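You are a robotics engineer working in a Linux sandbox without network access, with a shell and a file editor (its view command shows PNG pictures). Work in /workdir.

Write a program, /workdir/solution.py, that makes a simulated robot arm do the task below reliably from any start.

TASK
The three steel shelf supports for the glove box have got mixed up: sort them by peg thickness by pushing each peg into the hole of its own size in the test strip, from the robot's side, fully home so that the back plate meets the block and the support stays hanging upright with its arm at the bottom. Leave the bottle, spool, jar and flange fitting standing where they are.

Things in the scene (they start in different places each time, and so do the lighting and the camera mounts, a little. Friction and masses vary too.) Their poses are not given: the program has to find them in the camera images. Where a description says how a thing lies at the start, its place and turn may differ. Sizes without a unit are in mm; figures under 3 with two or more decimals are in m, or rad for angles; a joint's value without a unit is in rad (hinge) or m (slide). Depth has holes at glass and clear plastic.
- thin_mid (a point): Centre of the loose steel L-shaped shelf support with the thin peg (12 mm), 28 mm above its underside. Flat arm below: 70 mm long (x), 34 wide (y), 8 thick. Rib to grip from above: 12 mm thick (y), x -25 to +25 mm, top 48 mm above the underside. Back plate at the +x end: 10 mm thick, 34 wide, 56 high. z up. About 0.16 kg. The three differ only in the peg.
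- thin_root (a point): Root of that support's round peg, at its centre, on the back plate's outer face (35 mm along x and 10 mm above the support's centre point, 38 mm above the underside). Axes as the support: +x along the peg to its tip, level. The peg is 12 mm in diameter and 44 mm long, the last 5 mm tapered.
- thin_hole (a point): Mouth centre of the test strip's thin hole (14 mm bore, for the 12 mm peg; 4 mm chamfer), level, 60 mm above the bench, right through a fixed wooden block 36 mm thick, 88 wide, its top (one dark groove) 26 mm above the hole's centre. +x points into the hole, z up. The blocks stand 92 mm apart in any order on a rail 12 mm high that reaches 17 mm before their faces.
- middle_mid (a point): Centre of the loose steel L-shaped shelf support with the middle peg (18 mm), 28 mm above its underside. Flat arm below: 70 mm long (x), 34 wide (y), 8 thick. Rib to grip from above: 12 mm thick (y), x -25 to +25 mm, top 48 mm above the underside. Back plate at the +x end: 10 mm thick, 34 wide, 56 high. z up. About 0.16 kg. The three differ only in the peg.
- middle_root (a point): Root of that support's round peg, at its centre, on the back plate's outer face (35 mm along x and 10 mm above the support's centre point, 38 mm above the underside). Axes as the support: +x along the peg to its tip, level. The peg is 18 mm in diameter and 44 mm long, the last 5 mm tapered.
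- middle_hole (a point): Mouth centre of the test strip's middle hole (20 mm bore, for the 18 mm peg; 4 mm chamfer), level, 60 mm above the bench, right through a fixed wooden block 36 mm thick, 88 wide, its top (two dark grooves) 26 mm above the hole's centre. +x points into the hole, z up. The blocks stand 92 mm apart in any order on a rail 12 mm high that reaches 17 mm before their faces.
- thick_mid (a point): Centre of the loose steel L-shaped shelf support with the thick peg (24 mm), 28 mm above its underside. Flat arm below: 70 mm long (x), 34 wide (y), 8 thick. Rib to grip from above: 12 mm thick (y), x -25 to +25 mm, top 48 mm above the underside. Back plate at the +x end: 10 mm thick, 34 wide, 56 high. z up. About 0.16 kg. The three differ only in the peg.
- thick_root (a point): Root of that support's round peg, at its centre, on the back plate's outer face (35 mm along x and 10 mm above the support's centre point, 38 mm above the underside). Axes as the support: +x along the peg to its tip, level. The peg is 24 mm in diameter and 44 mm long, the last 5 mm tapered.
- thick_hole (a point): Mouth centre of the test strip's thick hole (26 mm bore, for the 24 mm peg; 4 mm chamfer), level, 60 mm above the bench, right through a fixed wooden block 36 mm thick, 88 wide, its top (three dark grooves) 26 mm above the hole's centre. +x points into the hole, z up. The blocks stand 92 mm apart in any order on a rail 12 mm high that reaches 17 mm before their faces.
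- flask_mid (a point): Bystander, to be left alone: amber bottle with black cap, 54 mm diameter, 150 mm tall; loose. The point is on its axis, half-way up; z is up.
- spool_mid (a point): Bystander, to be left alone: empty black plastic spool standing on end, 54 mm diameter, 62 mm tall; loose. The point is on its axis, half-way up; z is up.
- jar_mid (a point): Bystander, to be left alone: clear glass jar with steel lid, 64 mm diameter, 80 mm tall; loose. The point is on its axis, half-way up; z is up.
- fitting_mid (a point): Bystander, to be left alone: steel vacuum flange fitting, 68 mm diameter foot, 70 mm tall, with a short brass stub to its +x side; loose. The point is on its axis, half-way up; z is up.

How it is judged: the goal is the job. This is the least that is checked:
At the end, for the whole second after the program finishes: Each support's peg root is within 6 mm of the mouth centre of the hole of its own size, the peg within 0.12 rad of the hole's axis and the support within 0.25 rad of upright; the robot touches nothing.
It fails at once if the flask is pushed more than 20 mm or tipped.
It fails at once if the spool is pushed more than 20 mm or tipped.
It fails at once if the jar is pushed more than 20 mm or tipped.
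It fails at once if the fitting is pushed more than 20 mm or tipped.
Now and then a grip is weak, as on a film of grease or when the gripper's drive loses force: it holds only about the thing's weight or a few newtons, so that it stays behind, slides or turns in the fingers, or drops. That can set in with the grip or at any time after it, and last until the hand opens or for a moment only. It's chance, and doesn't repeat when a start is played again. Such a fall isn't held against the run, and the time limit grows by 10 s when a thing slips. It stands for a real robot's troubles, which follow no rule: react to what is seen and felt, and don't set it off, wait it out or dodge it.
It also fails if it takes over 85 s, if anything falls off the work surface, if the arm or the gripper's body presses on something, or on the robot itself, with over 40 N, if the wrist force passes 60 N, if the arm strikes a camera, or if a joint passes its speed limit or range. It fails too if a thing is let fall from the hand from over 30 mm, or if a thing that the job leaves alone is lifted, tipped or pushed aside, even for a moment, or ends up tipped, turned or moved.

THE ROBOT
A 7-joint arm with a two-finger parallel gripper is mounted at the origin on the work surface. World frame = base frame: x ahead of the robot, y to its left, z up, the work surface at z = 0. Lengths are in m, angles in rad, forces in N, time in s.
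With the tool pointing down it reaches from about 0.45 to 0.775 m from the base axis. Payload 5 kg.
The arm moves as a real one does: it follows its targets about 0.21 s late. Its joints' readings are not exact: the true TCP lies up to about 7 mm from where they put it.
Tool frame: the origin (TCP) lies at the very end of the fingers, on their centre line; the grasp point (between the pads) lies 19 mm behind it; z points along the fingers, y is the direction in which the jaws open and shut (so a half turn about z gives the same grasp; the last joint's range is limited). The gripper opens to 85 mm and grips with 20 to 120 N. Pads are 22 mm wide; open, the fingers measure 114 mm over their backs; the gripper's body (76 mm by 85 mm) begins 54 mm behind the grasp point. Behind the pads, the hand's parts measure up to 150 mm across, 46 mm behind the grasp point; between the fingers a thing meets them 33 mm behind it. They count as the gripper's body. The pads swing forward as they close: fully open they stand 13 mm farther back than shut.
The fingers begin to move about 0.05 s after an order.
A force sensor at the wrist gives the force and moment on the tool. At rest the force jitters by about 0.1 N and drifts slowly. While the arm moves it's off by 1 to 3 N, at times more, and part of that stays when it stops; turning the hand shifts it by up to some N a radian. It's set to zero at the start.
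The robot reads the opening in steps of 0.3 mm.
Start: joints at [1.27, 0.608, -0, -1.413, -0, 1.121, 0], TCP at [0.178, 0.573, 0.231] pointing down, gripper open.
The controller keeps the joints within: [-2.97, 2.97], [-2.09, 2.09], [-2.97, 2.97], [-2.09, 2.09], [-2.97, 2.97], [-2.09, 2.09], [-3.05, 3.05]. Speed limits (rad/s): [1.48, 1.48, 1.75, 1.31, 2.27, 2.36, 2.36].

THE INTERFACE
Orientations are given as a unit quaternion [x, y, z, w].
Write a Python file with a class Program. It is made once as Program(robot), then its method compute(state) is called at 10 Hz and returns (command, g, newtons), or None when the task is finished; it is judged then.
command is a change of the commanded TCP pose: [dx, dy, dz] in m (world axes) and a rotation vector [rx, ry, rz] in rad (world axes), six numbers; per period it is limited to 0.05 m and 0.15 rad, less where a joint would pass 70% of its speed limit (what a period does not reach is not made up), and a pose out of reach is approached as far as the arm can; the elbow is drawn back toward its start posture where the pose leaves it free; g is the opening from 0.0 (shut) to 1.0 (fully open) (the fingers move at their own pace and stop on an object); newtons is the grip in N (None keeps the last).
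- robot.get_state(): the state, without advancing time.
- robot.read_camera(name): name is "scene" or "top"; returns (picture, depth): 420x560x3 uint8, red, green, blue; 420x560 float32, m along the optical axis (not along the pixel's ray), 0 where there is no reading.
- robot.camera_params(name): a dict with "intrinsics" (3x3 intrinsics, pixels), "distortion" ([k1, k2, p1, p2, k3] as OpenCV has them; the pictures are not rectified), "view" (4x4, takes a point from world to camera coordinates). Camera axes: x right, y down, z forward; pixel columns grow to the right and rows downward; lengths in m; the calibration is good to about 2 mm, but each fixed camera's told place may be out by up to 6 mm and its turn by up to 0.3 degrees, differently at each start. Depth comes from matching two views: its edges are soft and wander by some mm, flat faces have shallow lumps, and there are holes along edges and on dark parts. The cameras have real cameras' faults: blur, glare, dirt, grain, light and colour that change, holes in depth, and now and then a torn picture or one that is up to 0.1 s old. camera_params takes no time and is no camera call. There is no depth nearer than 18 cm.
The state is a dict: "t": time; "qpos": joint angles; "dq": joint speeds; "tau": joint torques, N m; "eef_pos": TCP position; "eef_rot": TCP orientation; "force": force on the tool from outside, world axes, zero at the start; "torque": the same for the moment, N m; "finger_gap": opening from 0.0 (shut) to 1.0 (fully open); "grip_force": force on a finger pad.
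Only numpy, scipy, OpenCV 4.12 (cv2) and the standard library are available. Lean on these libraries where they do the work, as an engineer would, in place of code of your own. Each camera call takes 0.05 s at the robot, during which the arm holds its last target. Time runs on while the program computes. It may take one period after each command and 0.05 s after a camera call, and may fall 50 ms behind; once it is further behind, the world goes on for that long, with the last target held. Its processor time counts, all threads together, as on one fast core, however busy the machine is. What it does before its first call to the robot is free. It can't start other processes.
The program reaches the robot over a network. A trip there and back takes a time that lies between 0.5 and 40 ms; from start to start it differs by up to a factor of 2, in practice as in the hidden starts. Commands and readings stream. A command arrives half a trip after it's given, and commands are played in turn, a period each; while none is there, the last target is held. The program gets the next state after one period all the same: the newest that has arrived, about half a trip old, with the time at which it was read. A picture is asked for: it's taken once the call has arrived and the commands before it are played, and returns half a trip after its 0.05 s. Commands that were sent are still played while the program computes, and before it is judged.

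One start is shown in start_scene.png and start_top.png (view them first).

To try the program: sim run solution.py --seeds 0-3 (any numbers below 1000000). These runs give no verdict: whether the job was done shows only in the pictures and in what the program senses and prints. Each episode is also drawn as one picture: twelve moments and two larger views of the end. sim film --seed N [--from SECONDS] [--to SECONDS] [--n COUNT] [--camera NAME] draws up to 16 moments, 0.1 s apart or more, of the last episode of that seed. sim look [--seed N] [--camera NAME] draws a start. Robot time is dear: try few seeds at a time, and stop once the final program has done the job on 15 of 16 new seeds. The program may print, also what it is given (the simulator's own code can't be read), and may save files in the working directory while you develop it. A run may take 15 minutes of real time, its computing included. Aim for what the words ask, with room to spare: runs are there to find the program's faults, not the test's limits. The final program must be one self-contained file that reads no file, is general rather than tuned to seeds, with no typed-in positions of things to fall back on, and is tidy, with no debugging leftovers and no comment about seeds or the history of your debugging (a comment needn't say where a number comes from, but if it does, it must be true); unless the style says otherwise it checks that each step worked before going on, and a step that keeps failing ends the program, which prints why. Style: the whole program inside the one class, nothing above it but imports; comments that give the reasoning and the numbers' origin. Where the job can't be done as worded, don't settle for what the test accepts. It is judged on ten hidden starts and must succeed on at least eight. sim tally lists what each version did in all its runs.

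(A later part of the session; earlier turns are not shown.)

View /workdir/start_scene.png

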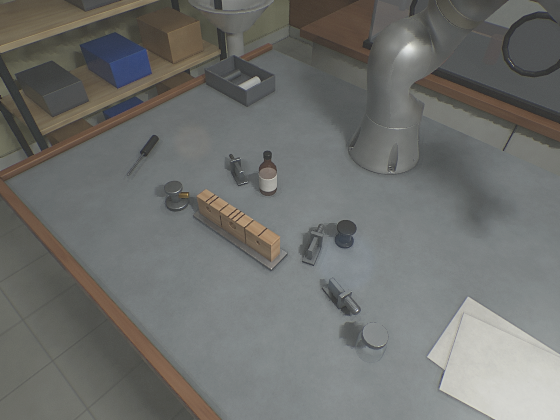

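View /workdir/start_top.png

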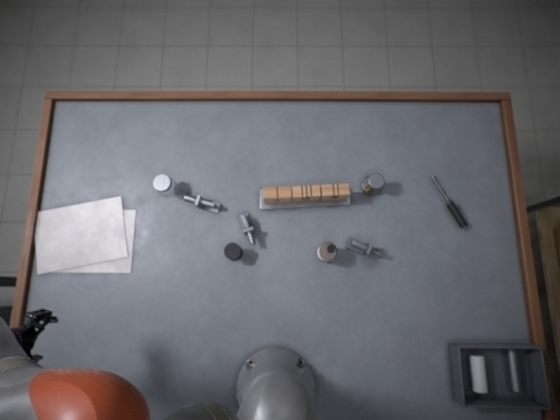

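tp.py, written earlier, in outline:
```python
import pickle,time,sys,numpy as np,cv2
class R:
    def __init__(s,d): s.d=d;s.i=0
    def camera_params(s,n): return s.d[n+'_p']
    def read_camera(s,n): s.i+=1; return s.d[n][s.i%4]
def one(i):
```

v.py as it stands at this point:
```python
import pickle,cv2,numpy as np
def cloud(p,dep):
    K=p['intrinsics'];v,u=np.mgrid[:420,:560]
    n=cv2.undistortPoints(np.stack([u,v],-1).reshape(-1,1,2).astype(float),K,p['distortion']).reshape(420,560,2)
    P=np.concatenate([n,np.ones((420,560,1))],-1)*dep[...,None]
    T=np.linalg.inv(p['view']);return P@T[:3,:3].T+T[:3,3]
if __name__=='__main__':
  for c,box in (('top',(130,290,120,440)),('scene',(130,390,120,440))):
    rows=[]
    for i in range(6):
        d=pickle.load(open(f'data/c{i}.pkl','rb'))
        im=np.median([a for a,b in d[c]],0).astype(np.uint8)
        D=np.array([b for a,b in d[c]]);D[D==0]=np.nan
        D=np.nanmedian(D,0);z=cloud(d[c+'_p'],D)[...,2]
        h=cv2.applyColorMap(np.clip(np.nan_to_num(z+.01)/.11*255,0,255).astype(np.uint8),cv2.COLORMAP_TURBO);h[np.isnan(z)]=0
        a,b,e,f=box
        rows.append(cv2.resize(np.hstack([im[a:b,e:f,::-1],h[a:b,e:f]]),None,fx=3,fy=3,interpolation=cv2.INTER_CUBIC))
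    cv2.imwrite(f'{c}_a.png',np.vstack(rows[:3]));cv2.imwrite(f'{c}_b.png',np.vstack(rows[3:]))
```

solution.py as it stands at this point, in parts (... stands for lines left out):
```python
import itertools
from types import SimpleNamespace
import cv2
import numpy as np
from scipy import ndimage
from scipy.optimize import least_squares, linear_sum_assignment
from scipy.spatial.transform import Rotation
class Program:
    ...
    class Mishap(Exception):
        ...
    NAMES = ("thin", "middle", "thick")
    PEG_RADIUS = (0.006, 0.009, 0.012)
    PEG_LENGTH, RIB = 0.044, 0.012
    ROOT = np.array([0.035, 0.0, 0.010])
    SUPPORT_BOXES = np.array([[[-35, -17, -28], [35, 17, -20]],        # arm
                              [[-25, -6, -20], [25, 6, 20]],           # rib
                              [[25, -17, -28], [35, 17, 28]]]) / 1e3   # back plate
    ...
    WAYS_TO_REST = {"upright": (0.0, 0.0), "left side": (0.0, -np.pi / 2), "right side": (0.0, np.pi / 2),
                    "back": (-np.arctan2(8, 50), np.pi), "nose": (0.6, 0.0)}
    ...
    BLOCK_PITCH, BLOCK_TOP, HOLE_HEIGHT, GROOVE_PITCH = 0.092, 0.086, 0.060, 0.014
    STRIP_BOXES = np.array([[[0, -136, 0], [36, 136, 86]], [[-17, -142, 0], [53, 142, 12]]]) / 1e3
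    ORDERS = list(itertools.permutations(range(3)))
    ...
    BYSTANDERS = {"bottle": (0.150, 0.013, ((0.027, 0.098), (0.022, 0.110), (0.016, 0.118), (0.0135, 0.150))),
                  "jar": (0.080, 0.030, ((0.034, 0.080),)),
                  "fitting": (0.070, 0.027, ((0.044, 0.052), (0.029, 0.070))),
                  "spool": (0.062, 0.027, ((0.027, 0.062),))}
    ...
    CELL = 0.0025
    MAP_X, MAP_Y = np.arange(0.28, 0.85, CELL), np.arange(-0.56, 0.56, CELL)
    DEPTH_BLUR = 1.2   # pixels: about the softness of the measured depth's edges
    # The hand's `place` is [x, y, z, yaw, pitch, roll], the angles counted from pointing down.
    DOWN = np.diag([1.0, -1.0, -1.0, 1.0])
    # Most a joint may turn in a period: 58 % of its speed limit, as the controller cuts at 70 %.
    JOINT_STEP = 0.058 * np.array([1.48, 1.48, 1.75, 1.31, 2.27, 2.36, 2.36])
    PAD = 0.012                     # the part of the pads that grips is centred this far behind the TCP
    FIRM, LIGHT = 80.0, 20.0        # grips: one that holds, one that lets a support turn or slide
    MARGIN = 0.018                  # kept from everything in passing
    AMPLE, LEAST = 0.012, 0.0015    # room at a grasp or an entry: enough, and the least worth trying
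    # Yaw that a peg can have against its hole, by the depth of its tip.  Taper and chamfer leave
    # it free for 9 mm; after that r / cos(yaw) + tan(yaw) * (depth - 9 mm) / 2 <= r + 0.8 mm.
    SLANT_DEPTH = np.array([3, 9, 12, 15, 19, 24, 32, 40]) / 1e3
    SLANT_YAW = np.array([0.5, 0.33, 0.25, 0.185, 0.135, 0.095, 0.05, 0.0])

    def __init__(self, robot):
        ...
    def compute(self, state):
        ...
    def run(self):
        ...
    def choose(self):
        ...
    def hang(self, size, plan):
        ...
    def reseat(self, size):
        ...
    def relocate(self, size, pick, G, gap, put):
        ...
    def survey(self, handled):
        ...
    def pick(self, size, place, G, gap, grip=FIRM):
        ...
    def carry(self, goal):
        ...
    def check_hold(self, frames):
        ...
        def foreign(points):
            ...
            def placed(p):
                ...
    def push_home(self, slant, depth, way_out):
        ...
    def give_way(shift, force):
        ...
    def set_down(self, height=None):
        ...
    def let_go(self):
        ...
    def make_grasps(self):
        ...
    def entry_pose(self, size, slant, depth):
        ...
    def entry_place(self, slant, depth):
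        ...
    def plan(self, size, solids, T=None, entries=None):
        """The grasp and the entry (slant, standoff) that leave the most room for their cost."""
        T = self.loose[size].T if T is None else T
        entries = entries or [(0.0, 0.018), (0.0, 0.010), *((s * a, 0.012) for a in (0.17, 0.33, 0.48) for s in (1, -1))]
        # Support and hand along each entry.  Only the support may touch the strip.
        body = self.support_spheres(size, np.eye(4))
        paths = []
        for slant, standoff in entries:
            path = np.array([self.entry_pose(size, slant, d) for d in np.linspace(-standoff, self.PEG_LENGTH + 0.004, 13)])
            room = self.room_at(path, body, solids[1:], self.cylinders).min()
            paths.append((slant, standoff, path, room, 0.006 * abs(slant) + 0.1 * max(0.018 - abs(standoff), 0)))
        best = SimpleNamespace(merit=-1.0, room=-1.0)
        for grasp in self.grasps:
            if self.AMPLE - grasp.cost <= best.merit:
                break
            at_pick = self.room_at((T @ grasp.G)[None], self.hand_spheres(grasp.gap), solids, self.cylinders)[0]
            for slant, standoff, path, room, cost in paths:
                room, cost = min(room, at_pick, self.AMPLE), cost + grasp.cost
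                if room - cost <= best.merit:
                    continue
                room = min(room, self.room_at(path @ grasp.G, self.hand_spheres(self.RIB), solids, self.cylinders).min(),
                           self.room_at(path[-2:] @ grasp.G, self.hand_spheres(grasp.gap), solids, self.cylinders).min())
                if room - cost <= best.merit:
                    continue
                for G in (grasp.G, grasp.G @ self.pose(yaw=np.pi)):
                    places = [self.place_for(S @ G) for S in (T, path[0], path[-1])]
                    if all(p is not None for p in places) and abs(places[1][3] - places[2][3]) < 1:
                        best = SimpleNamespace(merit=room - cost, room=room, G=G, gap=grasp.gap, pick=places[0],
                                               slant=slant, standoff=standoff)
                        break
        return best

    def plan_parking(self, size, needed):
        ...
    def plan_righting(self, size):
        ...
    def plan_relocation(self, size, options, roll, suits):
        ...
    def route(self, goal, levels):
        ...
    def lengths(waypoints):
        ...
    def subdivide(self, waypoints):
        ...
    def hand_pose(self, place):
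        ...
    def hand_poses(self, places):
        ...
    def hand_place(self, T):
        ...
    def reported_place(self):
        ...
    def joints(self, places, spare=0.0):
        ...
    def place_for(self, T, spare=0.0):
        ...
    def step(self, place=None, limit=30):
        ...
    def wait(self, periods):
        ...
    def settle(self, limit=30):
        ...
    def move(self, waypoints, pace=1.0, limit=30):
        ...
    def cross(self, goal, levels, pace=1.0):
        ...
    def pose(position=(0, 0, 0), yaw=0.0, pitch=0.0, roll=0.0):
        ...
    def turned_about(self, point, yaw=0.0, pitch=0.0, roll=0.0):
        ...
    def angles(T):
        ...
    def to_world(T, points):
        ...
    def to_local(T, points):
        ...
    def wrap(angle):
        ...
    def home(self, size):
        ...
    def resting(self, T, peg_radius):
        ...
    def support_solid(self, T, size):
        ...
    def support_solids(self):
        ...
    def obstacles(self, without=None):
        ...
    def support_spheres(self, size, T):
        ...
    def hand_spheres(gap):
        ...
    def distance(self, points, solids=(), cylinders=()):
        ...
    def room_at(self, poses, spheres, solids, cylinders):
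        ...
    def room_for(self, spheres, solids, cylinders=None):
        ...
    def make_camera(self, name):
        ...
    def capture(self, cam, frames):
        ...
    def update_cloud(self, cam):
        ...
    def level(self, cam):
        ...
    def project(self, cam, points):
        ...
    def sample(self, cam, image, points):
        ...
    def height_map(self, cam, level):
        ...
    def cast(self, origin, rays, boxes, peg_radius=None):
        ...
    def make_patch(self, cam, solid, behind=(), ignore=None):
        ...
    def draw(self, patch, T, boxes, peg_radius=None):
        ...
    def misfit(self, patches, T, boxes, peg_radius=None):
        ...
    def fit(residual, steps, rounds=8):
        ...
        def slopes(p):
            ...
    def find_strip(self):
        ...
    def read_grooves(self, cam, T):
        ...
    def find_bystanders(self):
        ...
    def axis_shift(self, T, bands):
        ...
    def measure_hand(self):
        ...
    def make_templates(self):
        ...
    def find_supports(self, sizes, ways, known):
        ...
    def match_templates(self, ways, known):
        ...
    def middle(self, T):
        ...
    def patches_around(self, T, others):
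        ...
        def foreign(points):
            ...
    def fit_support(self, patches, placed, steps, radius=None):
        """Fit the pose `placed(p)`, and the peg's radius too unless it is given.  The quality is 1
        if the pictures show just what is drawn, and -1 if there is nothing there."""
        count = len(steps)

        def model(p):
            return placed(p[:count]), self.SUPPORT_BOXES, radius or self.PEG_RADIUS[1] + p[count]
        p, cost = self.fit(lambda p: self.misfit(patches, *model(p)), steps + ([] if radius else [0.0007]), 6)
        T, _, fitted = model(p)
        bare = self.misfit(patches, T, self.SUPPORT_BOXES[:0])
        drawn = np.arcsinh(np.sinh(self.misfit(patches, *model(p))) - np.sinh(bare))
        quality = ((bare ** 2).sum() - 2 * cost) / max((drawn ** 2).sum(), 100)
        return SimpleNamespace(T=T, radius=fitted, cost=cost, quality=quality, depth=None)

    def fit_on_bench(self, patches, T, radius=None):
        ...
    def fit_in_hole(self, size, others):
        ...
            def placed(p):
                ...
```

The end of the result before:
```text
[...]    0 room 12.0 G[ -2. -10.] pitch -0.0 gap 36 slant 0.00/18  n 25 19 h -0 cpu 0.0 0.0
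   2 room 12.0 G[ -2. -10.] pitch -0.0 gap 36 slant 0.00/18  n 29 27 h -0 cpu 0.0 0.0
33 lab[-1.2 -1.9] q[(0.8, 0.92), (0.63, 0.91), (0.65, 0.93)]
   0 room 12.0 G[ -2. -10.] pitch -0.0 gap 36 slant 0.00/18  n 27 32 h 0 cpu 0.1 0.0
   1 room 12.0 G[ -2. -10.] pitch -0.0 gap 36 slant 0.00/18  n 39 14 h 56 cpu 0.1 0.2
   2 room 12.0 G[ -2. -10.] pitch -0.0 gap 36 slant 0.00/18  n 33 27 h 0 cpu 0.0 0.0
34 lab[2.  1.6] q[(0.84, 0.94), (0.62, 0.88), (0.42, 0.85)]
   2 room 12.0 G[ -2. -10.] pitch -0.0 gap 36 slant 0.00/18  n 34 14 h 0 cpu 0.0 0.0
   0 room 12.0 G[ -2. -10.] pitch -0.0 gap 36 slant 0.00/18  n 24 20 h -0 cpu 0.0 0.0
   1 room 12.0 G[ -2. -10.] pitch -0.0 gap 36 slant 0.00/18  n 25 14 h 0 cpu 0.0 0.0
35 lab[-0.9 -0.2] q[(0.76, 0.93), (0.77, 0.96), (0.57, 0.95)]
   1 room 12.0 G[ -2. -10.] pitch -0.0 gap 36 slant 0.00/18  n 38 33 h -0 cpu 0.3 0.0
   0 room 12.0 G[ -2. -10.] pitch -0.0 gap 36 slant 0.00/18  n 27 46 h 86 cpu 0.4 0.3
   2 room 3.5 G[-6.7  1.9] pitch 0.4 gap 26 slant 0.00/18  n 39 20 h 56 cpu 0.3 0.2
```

```bash
cd /workdir; python3 - <<'E'
s=open('src.py').read()
a=s.index('        bare = self.misfit(patches, T');b=s.index('        return SimpleNamespace(T=T, radius=fitted')
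s=s[:a]+'''        errors, bare = (np.sinh(self.misfit(patches, *m)) for m in (model(p), (T, self.SUPPORT_BOXES[:0])))
        quality = 1 - np.sum(np.abs(errors) > 1) / max(np.sum(np.abs(errors - bare) > 1), 50)
'''+s[b:]
s=s.replace('''The quality is 1
        if the pictures show just what is drawn, and -1 if there is nothing there."""''','''The quality is 1
        less the pixels that are over 10 mm off, as a share of those that the support covers."""''')
s=s.replace("self.PEG_LENGTH + 0.004, 13","self.PEG_LENGTH, 13").replace("AMPLE, LEAST = 0.012","AMPLE, LEAST = 0.010")
open('src.py','w').write(s)
E
cat > tb.py <<'E'
from tp import *
rows=[]
for i in range(36):
    N.clear();d=pickle.load(open(f'data/c{i}.pkl','rb'))
    p=Program(R(d));p.cameras=p.top,p.scene=[p.make_camera(n) for n in('top','scene')]
    for c in p.cameras:p.capture(c,4);p.level(c)
    p.find_strip();p.find_bystanders();sh=[v['shift'] for k,v in N if k=='label'][0];xy=np.array(p.cylinders[0][:2])-.6*sh
    o=[];sp=[]
    for c in p.cameras:
        # dark cap blob centroid in colour, at cap mid-height
        g=np.stack(np.meshgrid(np.arange(-.025,.025,.001)+xy[0],np.arange(-.025,.025,.001)+xy[1],[.142],indexing='ij'),-1)[:,:,0]
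        z=p.sample(c,np.where(c.valid,c.cloud[...,2],0),g);m=z>.075
        o.append((g[m][:,:2].mean(0)-xy)*1e3)
        x2=np.array(p.cylinders[-1][:2]);P=c.cloud[c.valid];P=P[(np.hypot(*(P[:,:2]-x2).T)<.04)&(abs(P[:,2]-.062)<.005)];sp.append((P[:,:2].mean(0)-x2)*1e3)
    f=p.find_supports([0,1,2],['upright'],[])
    print(i,'label',sh*1e3,'captop',o[0],'capscene',o[1],'spool',sp[1]-sp[0],[tuple(sorted(round(float(f.quality),2) for f in v['fits'])) for k,v in N if k=='fits'])
    if i in(5,1,20):
        for c in p.cameras:
            u,w=p.project(c,np.array([*xy,.08])).astype(int);win=np.s_[w-25:w+25,u-25:u+25]
            h=cv2.applyColorMap(np.clip((c.cloud[win][...,2]+.01)/.17*255,0,255).astype(np.uint8),cv2.COLORMAP_TURBO);h[~c.valid[win]]=0
            rows.append(cv2.resize(np.hstack([c.pictures[0][win][...,::-1],h]),None,fx=8,fy=8,interpolation=0))
cv2.imwrite('t.png',np.vstack([np.hstack(rows[k:k+2]) for k in (0,2,4)]))
E
OPENBLAS_NUM_THREADS=1 python3 tb.py
```

View /workdir/t.png

```text
0 label [2. 0.] captop [ 1.5 -1.1] capscene [ 2.4 -0.2] spool [2.2 3.8] [(0.67, 0.95), (0.59, 0.94), (0.28, 0.91)]
1 label [1.8 5.6] captop [1.7 0.8] capscene [1.8 3.7] spool [0.4 5.1] [(0.54, 0.9), (0.59, 0.87), (0.56, 0.92)]
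2 label [1.6 2.9] captop [-0.3  0.9] capscene [3.7 1.3] spool [5.1 5.5] [(0.52, 0.92), (0.67, 0.88), (0.42, 0.88)]
3 label [0.9 3.6] captop [0.7 0.7] capscene [3.5 2.4] spool [5.3 5.1] [(0.58, 0.91), (0.39, 0.87), (0.53, 0.93)]
4 label [ 3.7 -0.2] captop [ 0.8 -1.4] capscene [ 3.3 -0.5] spool [5.3 0.8] [(0.44, 0.89), (0.51, 0.93), (0.45, 0.87)]
5 label [ 1.2 -8.4] captop [ 1.1 -2.6] capscene [ 1.8 -6. ] spool [0.6 0.7] [(0.56, 0.9), (0.49, 0.8), (0.43, 0.83)]
6 label [ 2.1 -1.8] captop [ 1.6 -1.4] capscene [ 3.4 -1.6] spool [4.8 3.3] [(0.49, 0.95), (0.58, 0.92), (0.64, 0.88)]
7 label [-0.2  0.3] captop [0.7 1. ] capscene [1.7 1.7] spool [ 3.2 -2.4] [(0.63, 0.93), (0.63, 0.94), (0.32, 0.88)]
8 label [3.5 4.2] captop [0.4 1.3] capscene [4.2 4.6] spool [5.6 2.1] [(0.49, 0.82), (0.55, 0.93), (0.37, 0.89)]
9 label [ 2.6 -1.1] captop [ 1.3 -1.6] capscene [ 4.4 -0.8] spool [3.7 5.2] [(0.5, 0.9), (0.53, 0.85), (0.61, 0.84)]
10 label [-3.7  0.3] captop [0.1 2.3] capscene [ 0.7 -0. ] spool [ 5.6 -1.1] [(0.55, 0.78), (0.58, 0.97), (0.46, 0.78)]
11 label [3.9 0.7] captop [1.6 1.5] capscene [4.8 1.4] spool [2.1 2.9] [(0.48, 0.91), (0.44, 0.92), (0.55, 0.93)]
12 label [3. 0.] captop [ 1.5 -0.1] capscene [3.1 0.8] spool [2.1 2.6] [(0.59, 0.95), (0.55, 0.94), (0.51, 0.92)]
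13 label [ 0.7 -2.7] captop [ 0.9 -1.5] capscene [ 2.5 -0.8] spool [0.1 1.9] [(0.62, 0.93), (0.64, 0.93), (0.56, 0.95)]
14 label [4.2 4.5] captop [0.9 1.7] capscene [3.8 6.8] spool [4.9 6.4] [(0.59, 0.88), (0.59, 0.79), (0.47, 0.75)]
15 label [ 2.2 -0.4] captop [0.6 0.9] capscene [4.8 2.3] spool [4.9 3.8] [(0.57, 0.93), (0.55, 0.94), (0.56, 0.98)]
16 label [ 4.2 -2.3] captop [ 1.5 -0.5] capscene [5.7 0.9] spool [ 5.1 -0.3] [(0.5, 0.89), (0.45, 0.83), (0.4, 0.98)]
17 label [-3.1 -0.6] captop [0.7 1. ] capscene [-0.9 -0.8] spool [ 3.7 -0.7] [(0.6, 0.9), (0.49, 0.93), (0.56, 0.93)]
18 label [-1.1  0.6] captop [ 1.7 -1.6] capscene [ 2.6 -1.3] spool [1.8 4.9] [(0.47, 0.77), (0.6, 0.83), (0.58, 0.91)]
19 label [ 3.2 -2.4] captop [ 1.4 -1.3] capscene [ 2.5 -1. ] spool [5.7 2.8] [(0.55, 0.91), (0.65, 0.91), (0.38, 0.9)]
20 label [ 3.3 -5.1] captop [ 1.5 -0.7] capscene [ 4.5 -4. ] spool [ 7.5 -3.5] [(0.48, 0.88), (0.54, 0.87), (0.38, 0.87)]
21 label [-0.6  2.5] captop [ 0.8 -0.9] capscene [1.2 0.4] spool [1.6 4.6] [(0.51, 0.87), (0.56, 0.94), (0.36, 0.87)]
22 label [2.9 3.2] captop [0.9 1.2] capscene [4.4 1.2] spool [7.1 0.8] [(0.54, 0.79), (0.58, 0.97), (0.49, 0.88)]
23 label [3.9 2.7] captop [1.5 1.4] capscene [5.  3.3] spool [5.4 3.7] [(0.44, 0.96), (0.55, 0.91), (0.47, 0.93)]
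24 label [ 2.1 -1. ] captop [ 1.6 -1.4] capscene [ 2.2 -1. ] spool [5.1 3.9] [(0.57, 0.95), (0.58, 0.81), (0.65, 0.91)]
25 label [2. 1.] captop [ 0.9 -0.9] capscene [ 0.7 -0.3] spool [1.3 4.9] [(0.45, 0.88), (0.63, 0.85), (0.38, 0.9)]
26 label [ 1.1 -0.8] captop [ 0.2 -0.4] capscene [1.8 0.7] spool [4.3 3.2] [(0.59, 0.91), (0.52, 0.92), (0.55, 0.82)]
27 label [ 1.8 -4.7] captop [-0.9 -0.3] capscene [ 2.5 -3. ] spool [0.5 1.7] [(0.51, 0.93), (0.68, 0.91), (0.3, 0.89)]
28 label [0.  2.5] captop [-0.1  1.9] capscene [1.1 2.6] spool [2.1 5.8] [(0.54, 0.93), (0.56, 0.93), (0.49, 0.85)]
29 label [2.3 2.4] captop [1.5 1.1] capscene [ 4.9 -0.2] spool [5.8 4.6] [(0.5, 0.85), (0.54, 0.91), (0.4, 0.89)]
30 label [ 1.9 -0.4] captop [1.  1.6] capscene [5.6 1. ] spool [7.3 4.2] [(0.55, 0.86), (0.35, 0.83), (0.45, 0.97)]
31 label [0.4 0.3] captop [ 0.9 -1. ] capscene [ 4.3 -2.8] spool [4.9 1.2] [(0.57, 0.91), (0.61, 0.66), (0.53, 0.86)]
32 label [2.5 4.9] captop [0.3 1.1] capscene [2.  2.9] spool [4.3 4.2] [(0.58, 0.89), (0.45, 0.84), (0.31, 0.87)]
33 label [-1.2 -1.9] captop [-0.1 -1.4] capscene [-2.5 -1.4] spool [3.3 5.1] [(0.6, 0.92), (0.4, 0.86), (0.47, 0.85)]
34 label [2.  1.6] captop [ 1.7 -1.3] capscene [3.  1.4] spool [7.  7.2] [(0.61, 0.88), (0.49, 0.87), (0.42, 0.81)]
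35 label [-0.9 -0.2] captop [0.8 0.3] capscene [ 3.4 -2. ] spool [3.8 2.6] [(0.38, 0.83), (0.52, 0.88), (0.49, 0.94)]
```

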